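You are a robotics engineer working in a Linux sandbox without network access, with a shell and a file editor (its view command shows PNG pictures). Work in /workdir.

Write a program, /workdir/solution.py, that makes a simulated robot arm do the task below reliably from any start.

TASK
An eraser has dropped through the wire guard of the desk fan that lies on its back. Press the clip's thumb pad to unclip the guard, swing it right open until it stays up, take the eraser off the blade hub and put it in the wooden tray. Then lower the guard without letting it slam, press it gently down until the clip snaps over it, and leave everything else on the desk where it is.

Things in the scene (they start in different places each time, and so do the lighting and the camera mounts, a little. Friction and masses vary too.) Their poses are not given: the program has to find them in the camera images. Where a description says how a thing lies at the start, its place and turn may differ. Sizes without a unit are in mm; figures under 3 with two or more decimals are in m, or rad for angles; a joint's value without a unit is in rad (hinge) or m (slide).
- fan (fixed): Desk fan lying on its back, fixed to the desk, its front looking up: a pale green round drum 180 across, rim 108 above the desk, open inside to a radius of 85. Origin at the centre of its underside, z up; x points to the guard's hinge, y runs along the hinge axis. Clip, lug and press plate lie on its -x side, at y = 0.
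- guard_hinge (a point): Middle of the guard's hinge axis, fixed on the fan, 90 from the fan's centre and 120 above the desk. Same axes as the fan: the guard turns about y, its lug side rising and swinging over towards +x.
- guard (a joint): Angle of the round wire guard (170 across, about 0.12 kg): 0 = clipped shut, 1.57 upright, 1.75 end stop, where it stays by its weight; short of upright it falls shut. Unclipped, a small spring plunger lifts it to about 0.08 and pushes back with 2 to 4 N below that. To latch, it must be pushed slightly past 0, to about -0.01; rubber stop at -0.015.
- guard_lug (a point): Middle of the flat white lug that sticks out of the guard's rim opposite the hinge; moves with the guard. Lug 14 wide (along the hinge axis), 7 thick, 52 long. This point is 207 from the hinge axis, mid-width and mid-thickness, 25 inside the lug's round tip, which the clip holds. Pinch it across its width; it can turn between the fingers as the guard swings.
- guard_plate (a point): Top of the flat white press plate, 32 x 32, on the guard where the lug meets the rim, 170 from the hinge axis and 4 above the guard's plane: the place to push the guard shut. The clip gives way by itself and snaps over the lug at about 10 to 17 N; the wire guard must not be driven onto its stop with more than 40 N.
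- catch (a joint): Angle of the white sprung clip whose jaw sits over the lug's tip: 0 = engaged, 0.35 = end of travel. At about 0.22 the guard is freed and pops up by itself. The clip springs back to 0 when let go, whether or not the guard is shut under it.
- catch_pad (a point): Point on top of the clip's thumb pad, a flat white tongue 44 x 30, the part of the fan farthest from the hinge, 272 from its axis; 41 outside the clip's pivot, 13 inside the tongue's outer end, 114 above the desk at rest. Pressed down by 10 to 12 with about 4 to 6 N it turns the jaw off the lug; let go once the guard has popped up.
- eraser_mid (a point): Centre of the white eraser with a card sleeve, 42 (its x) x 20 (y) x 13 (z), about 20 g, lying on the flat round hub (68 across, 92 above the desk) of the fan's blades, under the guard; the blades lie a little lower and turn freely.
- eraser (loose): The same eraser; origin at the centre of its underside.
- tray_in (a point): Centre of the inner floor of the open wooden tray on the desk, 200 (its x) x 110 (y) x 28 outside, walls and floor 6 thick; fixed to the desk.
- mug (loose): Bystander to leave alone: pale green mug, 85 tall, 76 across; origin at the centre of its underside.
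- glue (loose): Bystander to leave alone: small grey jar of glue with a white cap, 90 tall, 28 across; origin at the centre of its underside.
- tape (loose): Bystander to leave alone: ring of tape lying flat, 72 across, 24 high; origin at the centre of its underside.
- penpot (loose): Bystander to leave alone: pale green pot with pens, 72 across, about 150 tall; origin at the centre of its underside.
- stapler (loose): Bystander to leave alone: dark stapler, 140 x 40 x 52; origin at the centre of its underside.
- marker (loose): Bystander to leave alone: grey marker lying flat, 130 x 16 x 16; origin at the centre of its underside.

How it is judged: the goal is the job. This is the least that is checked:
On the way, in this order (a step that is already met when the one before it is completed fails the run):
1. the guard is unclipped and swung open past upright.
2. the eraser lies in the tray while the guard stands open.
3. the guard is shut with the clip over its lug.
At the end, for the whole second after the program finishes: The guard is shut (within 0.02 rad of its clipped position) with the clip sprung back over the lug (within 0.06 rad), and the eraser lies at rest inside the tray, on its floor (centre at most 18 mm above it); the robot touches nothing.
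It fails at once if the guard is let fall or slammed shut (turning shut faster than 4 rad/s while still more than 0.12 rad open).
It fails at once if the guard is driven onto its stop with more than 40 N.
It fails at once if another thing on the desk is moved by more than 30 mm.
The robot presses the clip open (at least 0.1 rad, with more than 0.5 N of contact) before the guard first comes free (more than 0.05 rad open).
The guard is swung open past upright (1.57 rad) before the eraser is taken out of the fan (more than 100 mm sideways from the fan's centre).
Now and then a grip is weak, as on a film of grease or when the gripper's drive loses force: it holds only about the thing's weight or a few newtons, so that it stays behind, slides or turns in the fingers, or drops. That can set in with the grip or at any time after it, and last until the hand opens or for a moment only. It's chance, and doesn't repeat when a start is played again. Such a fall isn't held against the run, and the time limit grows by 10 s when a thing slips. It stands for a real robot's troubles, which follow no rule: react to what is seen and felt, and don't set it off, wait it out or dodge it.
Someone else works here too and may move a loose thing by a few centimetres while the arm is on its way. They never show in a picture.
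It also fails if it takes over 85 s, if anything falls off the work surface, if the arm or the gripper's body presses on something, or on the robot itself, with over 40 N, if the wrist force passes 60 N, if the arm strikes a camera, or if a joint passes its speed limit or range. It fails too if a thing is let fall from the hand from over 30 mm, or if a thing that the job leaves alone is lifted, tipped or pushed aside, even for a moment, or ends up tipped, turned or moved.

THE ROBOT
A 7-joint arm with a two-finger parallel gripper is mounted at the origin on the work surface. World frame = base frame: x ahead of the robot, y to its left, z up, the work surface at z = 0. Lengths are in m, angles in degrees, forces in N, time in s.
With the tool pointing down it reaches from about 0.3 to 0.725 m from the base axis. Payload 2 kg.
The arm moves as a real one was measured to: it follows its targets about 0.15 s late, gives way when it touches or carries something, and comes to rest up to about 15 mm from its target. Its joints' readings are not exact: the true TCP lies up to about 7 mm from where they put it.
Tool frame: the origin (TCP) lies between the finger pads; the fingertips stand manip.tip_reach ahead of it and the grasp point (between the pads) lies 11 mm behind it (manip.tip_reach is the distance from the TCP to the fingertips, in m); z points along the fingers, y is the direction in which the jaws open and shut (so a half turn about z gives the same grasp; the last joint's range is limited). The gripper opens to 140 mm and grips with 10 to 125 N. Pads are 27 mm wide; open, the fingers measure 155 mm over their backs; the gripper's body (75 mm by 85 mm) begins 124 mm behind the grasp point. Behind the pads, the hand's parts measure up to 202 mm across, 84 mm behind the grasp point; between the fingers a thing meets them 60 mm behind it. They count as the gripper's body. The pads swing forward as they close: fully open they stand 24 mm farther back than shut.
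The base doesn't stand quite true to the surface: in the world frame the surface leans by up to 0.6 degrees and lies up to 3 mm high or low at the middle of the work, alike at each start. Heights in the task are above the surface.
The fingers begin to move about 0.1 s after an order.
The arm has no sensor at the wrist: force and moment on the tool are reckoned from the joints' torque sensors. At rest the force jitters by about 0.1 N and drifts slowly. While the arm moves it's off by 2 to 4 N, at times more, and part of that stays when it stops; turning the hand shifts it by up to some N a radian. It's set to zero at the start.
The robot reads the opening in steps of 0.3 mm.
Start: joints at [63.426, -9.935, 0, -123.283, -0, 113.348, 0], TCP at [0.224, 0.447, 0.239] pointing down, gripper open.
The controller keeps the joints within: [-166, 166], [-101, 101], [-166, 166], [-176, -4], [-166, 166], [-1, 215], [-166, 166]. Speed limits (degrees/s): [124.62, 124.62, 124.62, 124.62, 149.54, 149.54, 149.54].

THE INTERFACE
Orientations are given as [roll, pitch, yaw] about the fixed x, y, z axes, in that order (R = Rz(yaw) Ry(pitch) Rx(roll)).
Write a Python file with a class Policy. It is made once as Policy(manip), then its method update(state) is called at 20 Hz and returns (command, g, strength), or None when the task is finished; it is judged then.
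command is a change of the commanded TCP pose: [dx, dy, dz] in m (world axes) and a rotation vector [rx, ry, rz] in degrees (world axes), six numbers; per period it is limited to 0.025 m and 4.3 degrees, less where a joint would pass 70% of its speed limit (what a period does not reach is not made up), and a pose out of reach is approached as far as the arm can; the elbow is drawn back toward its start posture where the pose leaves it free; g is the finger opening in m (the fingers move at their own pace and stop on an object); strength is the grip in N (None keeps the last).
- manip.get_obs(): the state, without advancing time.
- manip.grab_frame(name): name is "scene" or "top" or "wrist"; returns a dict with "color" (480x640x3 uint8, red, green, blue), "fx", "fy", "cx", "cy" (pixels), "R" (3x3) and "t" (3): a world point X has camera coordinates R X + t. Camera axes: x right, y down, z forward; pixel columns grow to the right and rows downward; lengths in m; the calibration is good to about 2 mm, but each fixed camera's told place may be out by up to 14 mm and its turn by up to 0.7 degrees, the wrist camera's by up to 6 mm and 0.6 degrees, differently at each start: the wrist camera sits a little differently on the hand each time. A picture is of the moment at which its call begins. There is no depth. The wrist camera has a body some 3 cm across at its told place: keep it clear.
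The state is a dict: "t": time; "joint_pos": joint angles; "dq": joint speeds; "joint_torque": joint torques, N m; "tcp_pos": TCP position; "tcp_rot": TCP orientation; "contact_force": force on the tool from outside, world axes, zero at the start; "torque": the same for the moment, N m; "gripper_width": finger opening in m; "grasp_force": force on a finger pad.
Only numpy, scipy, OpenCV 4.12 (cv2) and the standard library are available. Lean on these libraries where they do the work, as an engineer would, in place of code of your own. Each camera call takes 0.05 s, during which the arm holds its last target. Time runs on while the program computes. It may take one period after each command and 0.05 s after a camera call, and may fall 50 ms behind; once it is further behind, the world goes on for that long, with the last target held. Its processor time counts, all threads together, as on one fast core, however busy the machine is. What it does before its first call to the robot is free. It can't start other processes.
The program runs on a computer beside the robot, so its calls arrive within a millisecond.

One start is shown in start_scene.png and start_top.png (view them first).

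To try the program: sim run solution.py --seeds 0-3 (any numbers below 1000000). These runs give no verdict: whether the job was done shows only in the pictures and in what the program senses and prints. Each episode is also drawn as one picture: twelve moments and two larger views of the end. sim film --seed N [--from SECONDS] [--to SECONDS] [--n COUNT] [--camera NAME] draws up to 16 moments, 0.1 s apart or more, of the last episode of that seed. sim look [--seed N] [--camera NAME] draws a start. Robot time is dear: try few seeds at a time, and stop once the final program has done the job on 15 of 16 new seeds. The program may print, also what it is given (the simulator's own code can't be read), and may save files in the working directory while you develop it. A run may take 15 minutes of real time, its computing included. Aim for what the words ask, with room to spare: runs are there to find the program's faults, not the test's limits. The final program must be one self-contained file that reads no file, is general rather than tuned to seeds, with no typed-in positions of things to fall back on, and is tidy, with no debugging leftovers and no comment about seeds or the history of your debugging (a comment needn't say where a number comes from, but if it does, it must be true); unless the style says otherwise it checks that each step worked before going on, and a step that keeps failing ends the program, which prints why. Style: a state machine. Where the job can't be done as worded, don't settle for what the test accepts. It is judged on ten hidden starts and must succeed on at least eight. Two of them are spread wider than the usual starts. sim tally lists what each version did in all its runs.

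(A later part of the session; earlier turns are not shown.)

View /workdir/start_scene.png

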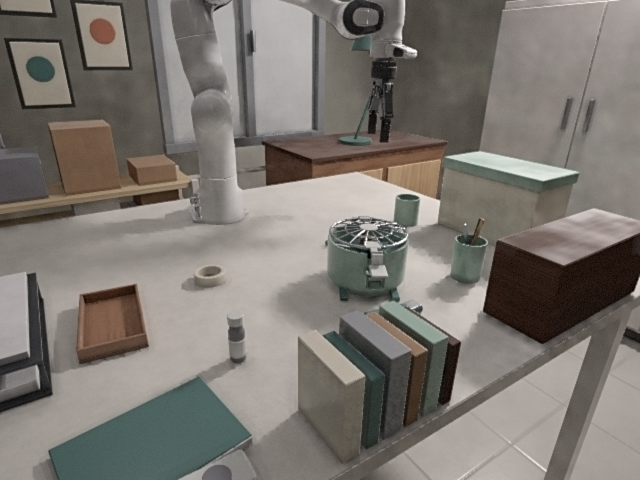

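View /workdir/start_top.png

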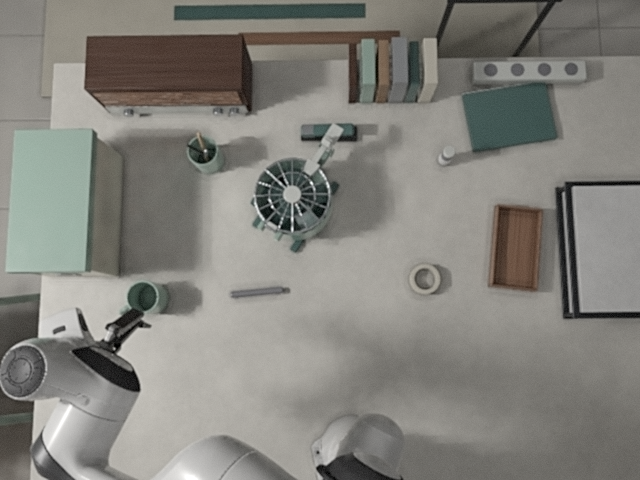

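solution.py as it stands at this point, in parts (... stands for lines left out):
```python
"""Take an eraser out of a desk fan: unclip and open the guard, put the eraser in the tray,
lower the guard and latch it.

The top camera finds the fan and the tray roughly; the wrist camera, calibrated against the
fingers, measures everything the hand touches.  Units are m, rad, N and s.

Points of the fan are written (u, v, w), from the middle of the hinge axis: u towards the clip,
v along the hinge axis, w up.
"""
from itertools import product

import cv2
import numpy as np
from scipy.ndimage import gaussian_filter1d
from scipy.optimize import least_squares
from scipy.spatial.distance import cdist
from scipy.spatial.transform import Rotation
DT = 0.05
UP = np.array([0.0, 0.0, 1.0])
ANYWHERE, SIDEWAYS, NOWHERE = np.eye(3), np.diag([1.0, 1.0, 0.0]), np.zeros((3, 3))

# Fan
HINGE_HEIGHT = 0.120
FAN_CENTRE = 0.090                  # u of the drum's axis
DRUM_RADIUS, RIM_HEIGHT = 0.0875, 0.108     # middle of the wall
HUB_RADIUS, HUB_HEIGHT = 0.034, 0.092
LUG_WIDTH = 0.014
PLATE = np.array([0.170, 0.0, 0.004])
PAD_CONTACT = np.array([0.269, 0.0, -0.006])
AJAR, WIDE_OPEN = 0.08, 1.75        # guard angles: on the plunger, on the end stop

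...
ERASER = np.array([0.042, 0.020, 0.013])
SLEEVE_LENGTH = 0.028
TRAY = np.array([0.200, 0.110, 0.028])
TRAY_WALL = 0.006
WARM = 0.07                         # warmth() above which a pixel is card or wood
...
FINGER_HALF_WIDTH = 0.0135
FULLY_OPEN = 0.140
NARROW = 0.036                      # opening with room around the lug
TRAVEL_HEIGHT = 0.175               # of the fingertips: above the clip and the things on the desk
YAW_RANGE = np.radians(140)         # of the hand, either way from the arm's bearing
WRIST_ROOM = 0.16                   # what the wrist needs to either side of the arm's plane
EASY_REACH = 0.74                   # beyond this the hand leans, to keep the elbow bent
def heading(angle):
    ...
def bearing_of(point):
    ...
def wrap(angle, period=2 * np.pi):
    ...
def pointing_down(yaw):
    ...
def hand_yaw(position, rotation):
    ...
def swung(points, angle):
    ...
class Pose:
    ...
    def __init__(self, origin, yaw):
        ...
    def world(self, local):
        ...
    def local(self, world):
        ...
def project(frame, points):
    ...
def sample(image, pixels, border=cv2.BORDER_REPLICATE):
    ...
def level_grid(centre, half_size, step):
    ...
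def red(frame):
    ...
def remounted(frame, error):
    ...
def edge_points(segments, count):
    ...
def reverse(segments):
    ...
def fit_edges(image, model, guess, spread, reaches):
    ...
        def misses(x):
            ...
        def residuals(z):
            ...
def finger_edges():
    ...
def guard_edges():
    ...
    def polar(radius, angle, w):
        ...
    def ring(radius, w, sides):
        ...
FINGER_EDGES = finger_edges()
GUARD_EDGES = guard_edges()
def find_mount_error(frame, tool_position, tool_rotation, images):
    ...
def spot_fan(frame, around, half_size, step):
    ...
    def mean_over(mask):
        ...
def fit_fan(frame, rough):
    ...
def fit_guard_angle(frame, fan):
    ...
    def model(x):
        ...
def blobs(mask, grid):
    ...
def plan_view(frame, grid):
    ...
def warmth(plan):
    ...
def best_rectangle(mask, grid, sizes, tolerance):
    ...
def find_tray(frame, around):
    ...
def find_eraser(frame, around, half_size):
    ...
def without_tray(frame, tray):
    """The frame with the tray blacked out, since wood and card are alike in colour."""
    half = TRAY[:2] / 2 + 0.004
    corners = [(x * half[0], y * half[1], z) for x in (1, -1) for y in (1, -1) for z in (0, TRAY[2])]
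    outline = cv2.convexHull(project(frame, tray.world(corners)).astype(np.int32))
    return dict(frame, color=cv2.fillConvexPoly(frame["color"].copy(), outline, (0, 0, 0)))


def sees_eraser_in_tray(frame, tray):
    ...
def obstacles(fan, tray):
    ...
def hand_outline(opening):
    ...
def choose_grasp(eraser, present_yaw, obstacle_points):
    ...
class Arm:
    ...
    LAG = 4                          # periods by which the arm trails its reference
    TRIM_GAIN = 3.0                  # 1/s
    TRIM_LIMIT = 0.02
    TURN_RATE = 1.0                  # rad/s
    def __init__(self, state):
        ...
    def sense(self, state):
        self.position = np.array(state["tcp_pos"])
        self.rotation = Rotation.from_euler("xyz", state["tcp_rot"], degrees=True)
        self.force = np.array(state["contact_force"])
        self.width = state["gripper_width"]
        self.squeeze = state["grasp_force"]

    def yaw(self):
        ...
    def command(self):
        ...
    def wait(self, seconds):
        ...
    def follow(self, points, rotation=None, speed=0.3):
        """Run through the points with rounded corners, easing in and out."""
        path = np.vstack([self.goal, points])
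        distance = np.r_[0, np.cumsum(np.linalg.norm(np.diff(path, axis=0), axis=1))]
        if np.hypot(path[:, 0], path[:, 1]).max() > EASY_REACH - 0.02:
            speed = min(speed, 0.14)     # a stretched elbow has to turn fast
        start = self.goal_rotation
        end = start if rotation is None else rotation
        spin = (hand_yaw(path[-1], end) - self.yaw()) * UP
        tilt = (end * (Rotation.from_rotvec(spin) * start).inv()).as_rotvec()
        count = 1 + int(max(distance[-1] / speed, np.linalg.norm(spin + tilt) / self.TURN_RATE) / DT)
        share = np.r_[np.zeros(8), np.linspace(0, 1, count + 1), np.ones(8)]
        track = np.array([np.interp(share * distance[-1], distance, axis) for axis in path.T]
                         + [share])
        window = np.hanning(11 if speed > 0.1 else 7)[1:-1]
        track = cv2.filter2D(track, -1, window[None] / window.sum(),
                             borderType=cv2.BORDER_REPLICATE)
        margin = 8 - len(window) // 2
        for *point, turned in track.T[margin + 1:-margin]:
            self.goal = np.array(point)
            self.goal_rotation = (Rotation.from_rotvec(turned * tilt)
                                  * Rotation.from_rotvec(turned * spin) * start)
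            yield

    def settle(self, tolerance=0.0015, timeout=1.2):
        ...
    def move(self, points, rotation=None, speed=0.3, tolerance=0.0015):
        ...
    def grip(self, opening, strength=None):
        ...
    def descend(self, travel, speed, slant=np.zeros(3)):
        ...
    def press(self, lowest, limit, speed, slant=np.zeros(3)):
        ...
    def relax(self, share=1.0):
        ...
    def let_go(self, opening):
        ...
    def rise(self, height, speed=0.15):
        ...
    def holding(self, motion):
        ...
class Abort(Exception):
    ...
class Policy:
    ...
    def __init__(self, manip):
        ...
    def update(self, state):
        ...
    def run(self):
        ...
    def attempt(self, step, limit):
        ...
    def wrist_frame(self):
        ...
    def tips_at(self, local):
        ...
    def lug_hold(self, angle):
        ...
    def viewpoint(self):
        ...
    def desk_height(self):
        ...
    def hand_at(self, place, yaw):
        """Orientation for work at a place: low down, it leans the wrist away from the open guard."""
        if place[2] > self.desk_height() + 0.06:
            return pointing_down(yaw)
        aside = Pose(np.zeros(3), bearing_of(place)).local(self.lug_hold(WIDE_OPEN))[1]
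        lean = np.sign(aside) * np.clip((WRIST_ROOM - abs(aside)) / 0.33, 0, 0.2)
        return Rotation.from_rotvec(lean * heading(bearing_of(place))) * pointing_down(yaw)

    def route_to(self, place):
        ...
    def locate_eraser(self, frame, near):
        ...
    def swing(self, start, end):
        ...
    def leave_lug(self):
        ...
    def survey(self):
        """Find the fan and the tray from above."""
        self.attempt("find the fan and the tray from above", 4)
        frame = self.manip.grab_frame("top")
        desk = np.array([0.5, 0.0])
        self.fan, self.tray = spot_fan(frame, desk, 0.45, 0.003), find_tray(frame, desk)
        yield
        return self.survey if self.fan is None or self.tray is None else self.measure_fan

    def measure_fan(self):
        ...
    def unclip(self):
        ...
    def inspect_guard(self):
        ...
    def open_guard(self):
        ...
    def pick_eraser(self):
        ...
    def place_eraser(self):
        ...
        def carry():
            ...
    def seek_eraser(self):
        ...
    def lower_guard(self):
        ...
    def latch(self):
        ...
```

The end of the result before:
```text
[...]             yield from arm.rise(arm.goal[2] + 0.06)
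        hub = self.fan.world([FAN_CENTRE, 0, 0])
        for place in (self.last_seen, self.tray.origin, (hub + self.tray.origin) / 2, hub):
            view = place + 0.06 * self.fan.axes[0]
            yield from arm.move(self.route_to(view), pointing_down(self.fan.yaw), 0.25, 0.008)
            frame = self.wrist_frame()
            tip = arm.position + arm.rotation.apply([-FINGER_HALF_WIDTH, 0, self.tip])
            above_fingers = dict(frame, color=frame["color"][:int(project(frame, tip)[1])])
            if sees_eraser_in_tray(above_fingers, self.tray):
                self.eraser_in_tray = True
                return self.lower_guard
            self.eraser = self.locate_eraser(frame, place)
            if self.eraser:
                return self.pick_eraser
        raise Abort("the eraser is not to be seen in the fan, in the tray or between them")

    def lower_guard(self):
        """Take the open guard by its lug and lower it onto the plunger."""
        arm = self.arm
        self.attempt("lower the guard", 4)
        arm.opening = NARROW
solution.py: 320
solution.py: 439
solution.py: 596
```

```bash
cd /workdir; python3 - <<'E'
s=open('solution.py').read()
def rep(a,b):
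    global s
    assert a in s,a
    s=s.replace(a,b)
rep('        self.squeeze = state["grasp_force"]\n','')
rep("fingers, measures everything the hand touches.  Units","fingers, measures the fan and the eraser and checks each step.  Units")
rep("""        desk = np.array([0.5, 0.0])
        self.fan, self.tray = spot_fan(frame, desk, 0.45, 0.003), find_tray(frame, desk)
""","""        self.fan, self.tray = spot_fan(frame, WORKSPACE, 0.45, 0.003), find_tray(frame, WORKSPACE)
""")
rep("\n# Fan\n","WORKSPACE = np.array([0.5, 0.0])    # middle of the area searched with the top camera\n\n# Fan\n")
rep("""    corners = [(x * half[0], y * half[1], z) for x in (1, -1) for y in (1, -1) for z in (0, TRAY[2])]
""","""    corners = list(product((-half[0], half[0]), (-half[1], half[1]), (0, TRAY[2])))
""")
rep("""        count = 1 + int(max(distance[-1] / speed, np.linalg.norm(spin + tilt) / self.TURN_RATE) / DT)
""","""        duration = max(distance[-1] / speed, np.linalg.norm(spin + tilt) / self.TURN_RATE)
        count = 1 + int(duration / DT)
""")
rep("Orientation for work at a place: low down, it leans the wrist away from the open guard.","Orientation for work at a place: low down, the wrist leans away from the guard.")
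rep("DRUM_RADIUS, RIM_HEIGHT = 0.0875, 0.108     # middle of the wall","DRUM_RADIUS = 0.0875                # to the middle of the wall\nRIM_HEIGHT = 0.108")
open('solution.py','w').write(s)
E
sim run solution.py --seeds 1000-1007
```

```text
seed 1000: ran (54.25 s, 0.05 s of it while the program computed)
  peaks (forces smoothed over 0.04 s; joint_speed as a share of its limit): {'wrist_N': 13.94, 'joint_speed': 0.42}
  printed:
    Done: the eraser is in the tray and the guard is clipped shut
seed 1001: ran (51.9 s)
  peaks (forces smoothed over 0.04 s; joint_speed as a share of its limit): {'wrist_N': 15.23, 'joint_speed': 0.48}
  printed:
    Done: the eraser is in the tray and the guard is clipped shut
seed 1002: ran (53.1 s, 0.05 s of it while the program computed)
  peaks (forces smoothed over 0.04 s; joint_speed as a share of its limit): {'wrist_N': 13.54, 'joint_speed': 0.41}
  printed:
    Done: the eraser is in the tray and the guard is clipped shut
seed 1003: ran (53.35 s, 0.05 s of it while the program computed)
  peaks (forces smoothed over 0.04 s; joint_speed as a share of its limit): {'wrist_N': 13.88, 'joint_speed': 0.42}
  printed:
    Done: the eraser is in the tray and the guard is clipped shut
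seed 1004: ran (51.3 s)
  peaks (forces smoothed over 0.04 s; joint_speed as a share of its limit): {'wrist_N': 14.46, 'joint_speed': 0.42}
  printed:
    Done: the eraser is in the tray and the guard is clipped shut
seed 1005: ran (50.35 s)
  peaks (forces smoothed over 0.04 s; joint_speed as a share of its limit): {'wrist_N': 15.02, 'joint_speed': 0.47}
  printed:
    Done: the eraser is in the tray and the guard is clipped shut
seed 1006: ran (50.4 s)
  peaks (forces smoothed over 0.04 s; joint_speed as a share of its limit): {'wrist_N': 14.05, 'joint_speed': 0.43}
  printed:
    Done: the eraser is in the tray and the guard is clipped shut
seed 1007: ran (52.8 s)
  peaks (forces smoothed over 0.04 s; joint_speed as a share of its limit): {'wrist_N': 15.44, 'joint_speed': 0.39}
  printed:
    Done: the eraser is in the tray and the guard is clipped shut
seed 1000 drawn, picture: /workdir/pics/film_26_1000.png
seed 1001 drawn, picture: /workdir/pics/film_26_1001.png
seed 1002 drawn, picture: /workdir/pics/film_26_1002.png
seed 1003 drawn, picture: /workdir/pics/film_26_1003.png
seed 1004 drawn, picture: /workdir/pics/film_26_1004.png
seed 1005 drawn, picture: /workdir/pics/film_26_1005.png
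seed 1006 drawn, picture: /workdir/pics/film_26_1006.png
seed 1007 drawn, picture: /workdir/pics/film_26_1007.png
8 run
```

```bash
cd /workdir; sim run solution.py --seeds 1008-1015 | grep -v drawn; cat > ends.py <<'E'
import cv2,numpy as np,glob,sys
for k,rng in enumerate((range(1000,1008),range(1008,1016))):
    out=[]
    for s in rng:
        im=cv2.imread(sorted(glob.glob(f'pics/film_*_{s}.png'))[-1]); 
        a=im[675:1125]; sc=np.vstack([im[0:225,0:300],im[450:675,900:1200]])
        t=np.hstack([a[:,150:450],a[:,680:1100],sc]); cv2.putText(t,str(s),(5,440),0,.8,(0,0,255),2); out.append(t)
    cv2.imwrite(f'e{k}.png',np.vstack([np.hstack(out[i:i+2]) for i in range(0,8,2)]))
E
python3 ends.py
```

View /workdir/e0.png

View /workdir/e1.png

```text
seed 1008: ran (50.35 s, 0.05 s of it while the program computed)
  peaks (forces smoothed over 0.04 s; joint_speed as a share of its limit): {'wrist_N': 14.41, 'joint_speed': 0.46}
  printed:
    Done: the eraser is in the tray and the guard is clipped shut
seed 1009: ran (54.35 s, 0.05 s of it while the program computed)
  peaks (forces smoothed over 0.04 s; joint_speed as a share of its limit): {'wrist_N': 14.33, 'joint_speed': 0.39}
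  printed:
    Done: the eraser is in the tray and the guard is clipped shut
seed 1010: ran (53.25 s)
  peaks (forces smoothed over 0.04 s; joint_speed as a share of its limit): {'wrist_N': 13.5, 'joint_speed': 0.38}
  printed:
    Done: the eraser is in the tray and the guard is clipped shut
seed 1011: ran (51.35 s, 0.05 s of it while the program computed)
  peaks (forces smoothed over 0.04 s; joint_speed as a share of its limit): {'wrist_N': 14.12, 'joint_speed': 0.37}
  printed:
    Done: the eraser is in the tray and the guard is clipped shut
seed 1012: ran (51.6 s)
  peaks (forces smoothed over 0.04 s; joint_speed as a share of its limit): {'wrist_N': 14.81, 'joint_speed': 0.46}
  printed:
    Done: the eraser is in the tray and the guard is clipped shut
seed 1013: ran (53.25 s)
  peaks (forces smoothed over 0.04 s; joint_speed as a share of its limit): {'wrist_N': 14.01, 'joint_speed': 0.45}
  printed:
    Done: the eraser is in the tray and the guard is clipped shut
seed 1014: ran (52.3 s)
  peaks (forces smoothed over 0.04 s; joint_speed as a share of its limit): {'wrist_N': 14.82, 'joint_speed': 0.47}
  printed:
    Done: the eraser is in the tray and the guard is clipped shut
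seed 1015: ran (53.75 s, 0.05 s of it while the program computed)
  peaks (forces smoothed over 0.04 s; joint_speed as a share of its limit): {'wrist_N': 14.97, 'joint_speed': 0.38}
  printed:
    Done: the eraser is in the tray and the guard is clipped shut
8 run
```

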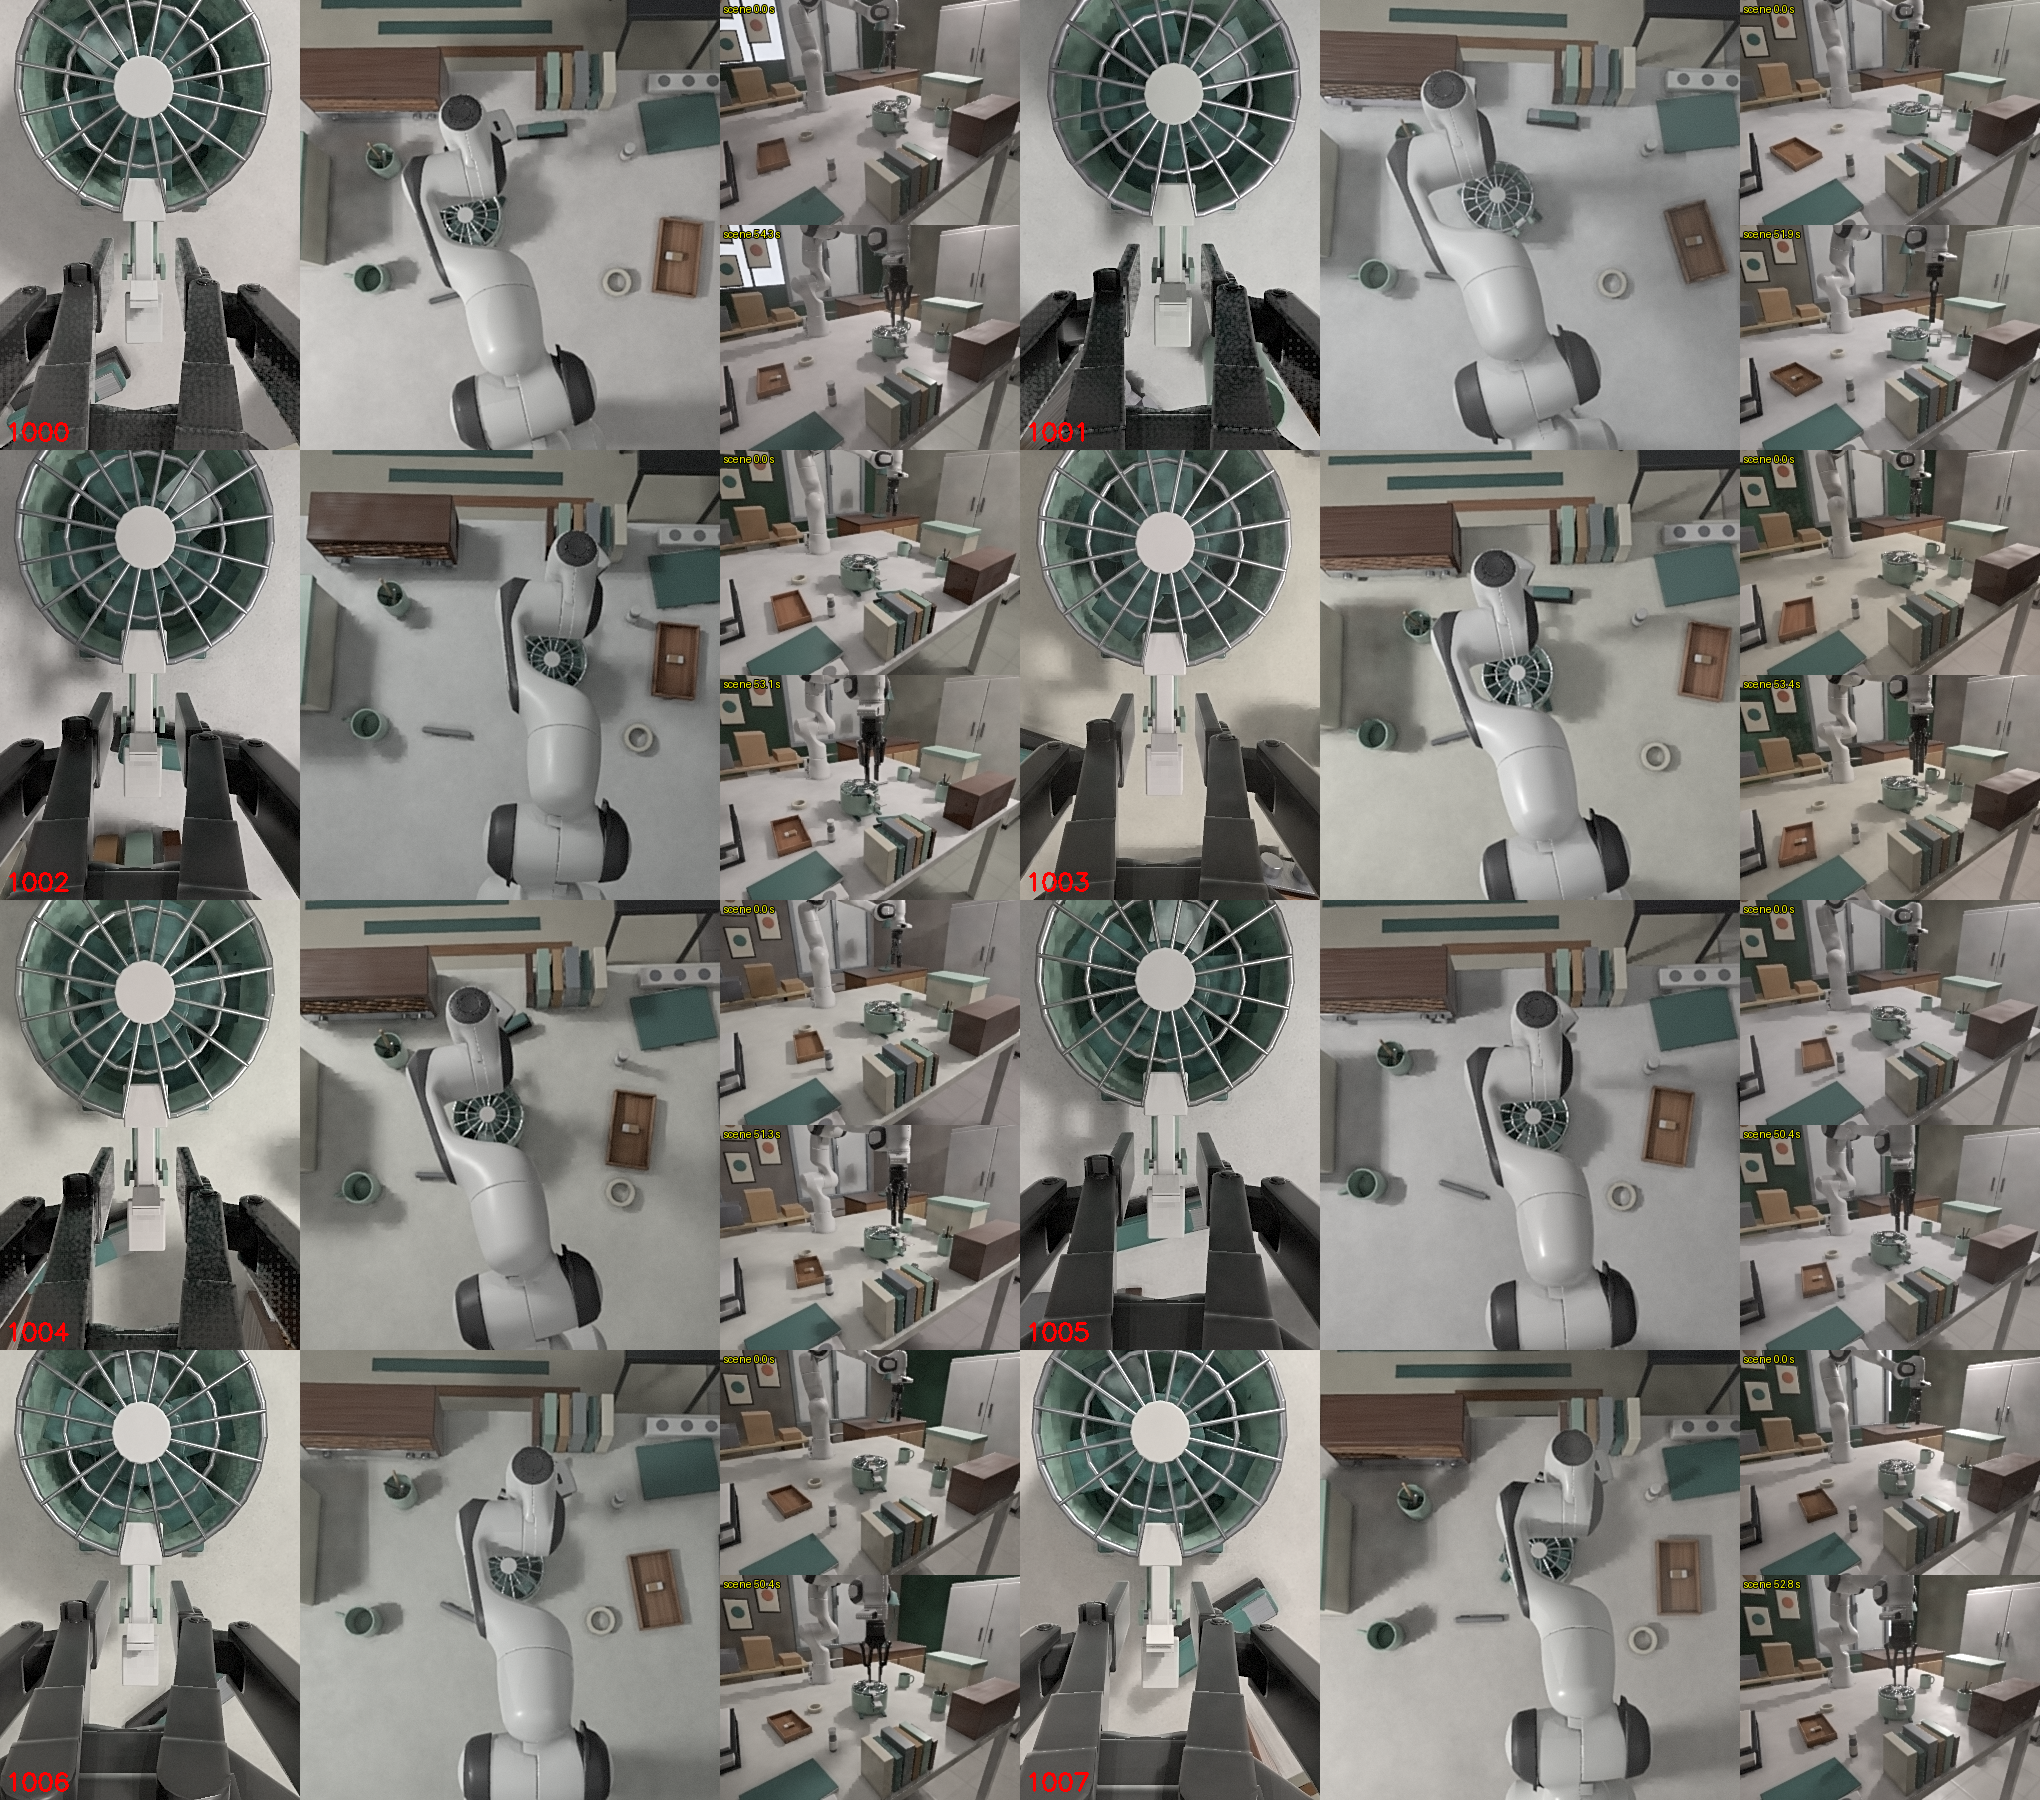

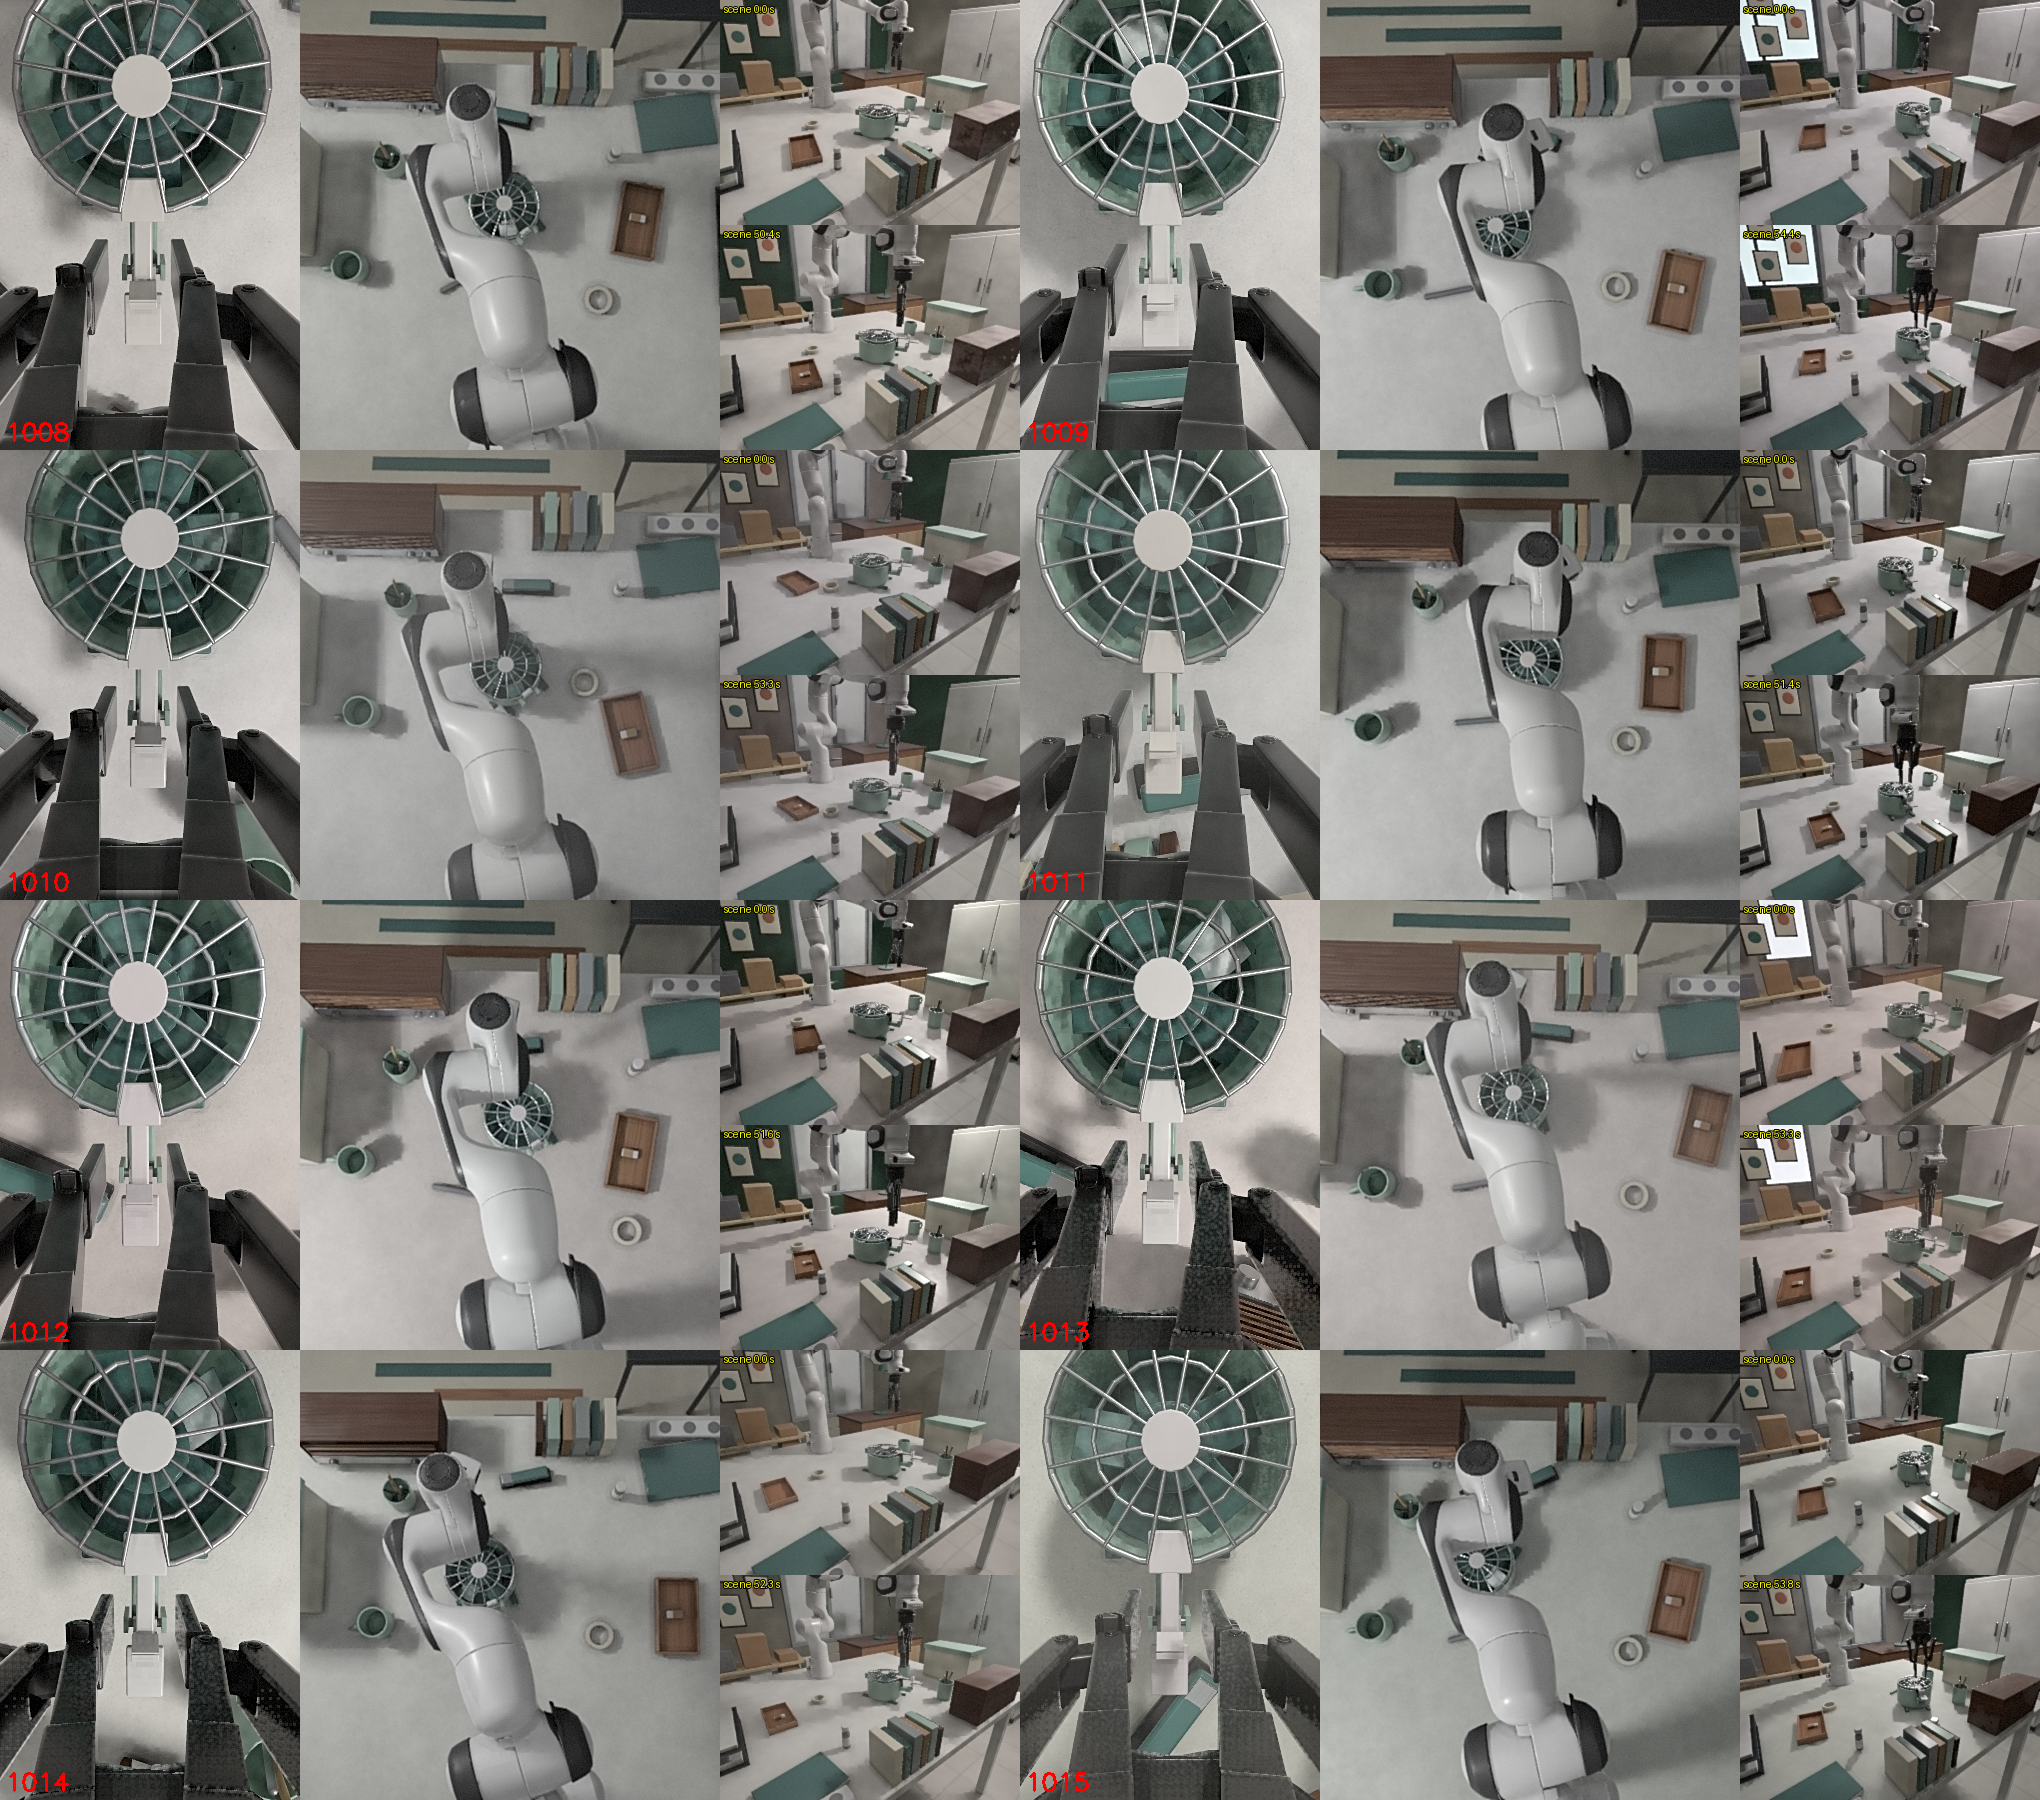

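```bash
cd /workdir; sim tally; grep -nE "open\(|pickle|seed|debug" solution.py; wc -l solution.py
```

```text
version 1, probe0.py: 2 runs, on seeds 0-1; peak wrist force 0 N, highest fall 0 mm, largest shift of a thing to be left alone 0 mm
version 2, probe1.py: 1 runs, on seeds 0; peak wrist force 3 N, highest fall 0 mm, largest shift of a thing to be left alone 0 mm
version 3, dev.py: 1 runs, on seeds 0; peak wrist force 8 N, highest fall 0 mm, largest shift of a thing to be left alone 0 mm
version 4, dev.py: 1 runs, on seeds 1; peak wrist force 13 N, highest fall 0 mm, largest shift of a thing to be left alone 0 mm
version 5, dev.py: 4 runs, on seeds 2-3,6,10; peak wrist force 14 N, highest fall 0 mm, largest shift of a thing to be left alone 0 mm
version 6, dev.py: 2 runs, on seeds 4-5; peak wrist force 14 N, highest fall 110 mm, largest shift of a thing to be left alone 0 mm
version 7, dev.py: 3 runs, on seeds 44-45,76; peak wrist force 15 N, highest fall 1 mm, largest shift of a thing to be left alone 0 mm
version 8, dev.py: 2 runs, on seeds 7-8; peak wrist force 26 N, highest fall 52 mm, largest shift of a thing to be left alone 0 mm
version 9, dev.py: 1 runs, on seeds 8; peak wrist force 18 N, highest fall 51 mm, largest shift of a thing to be left alone 0 mm
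version 10, dev.py: 1 runs, on seeds 8; peak wrist force 16 N, highest fall 51 mm, largest shift of a thing to be left alone 0 mm
version 11, solution.py as it stands: 16 runs, on seeds 1000-1015; peak wrist force 15 N, highest fall 0 mm, largest shift of a thing to be left alone 0 mm
834 solution.py
```

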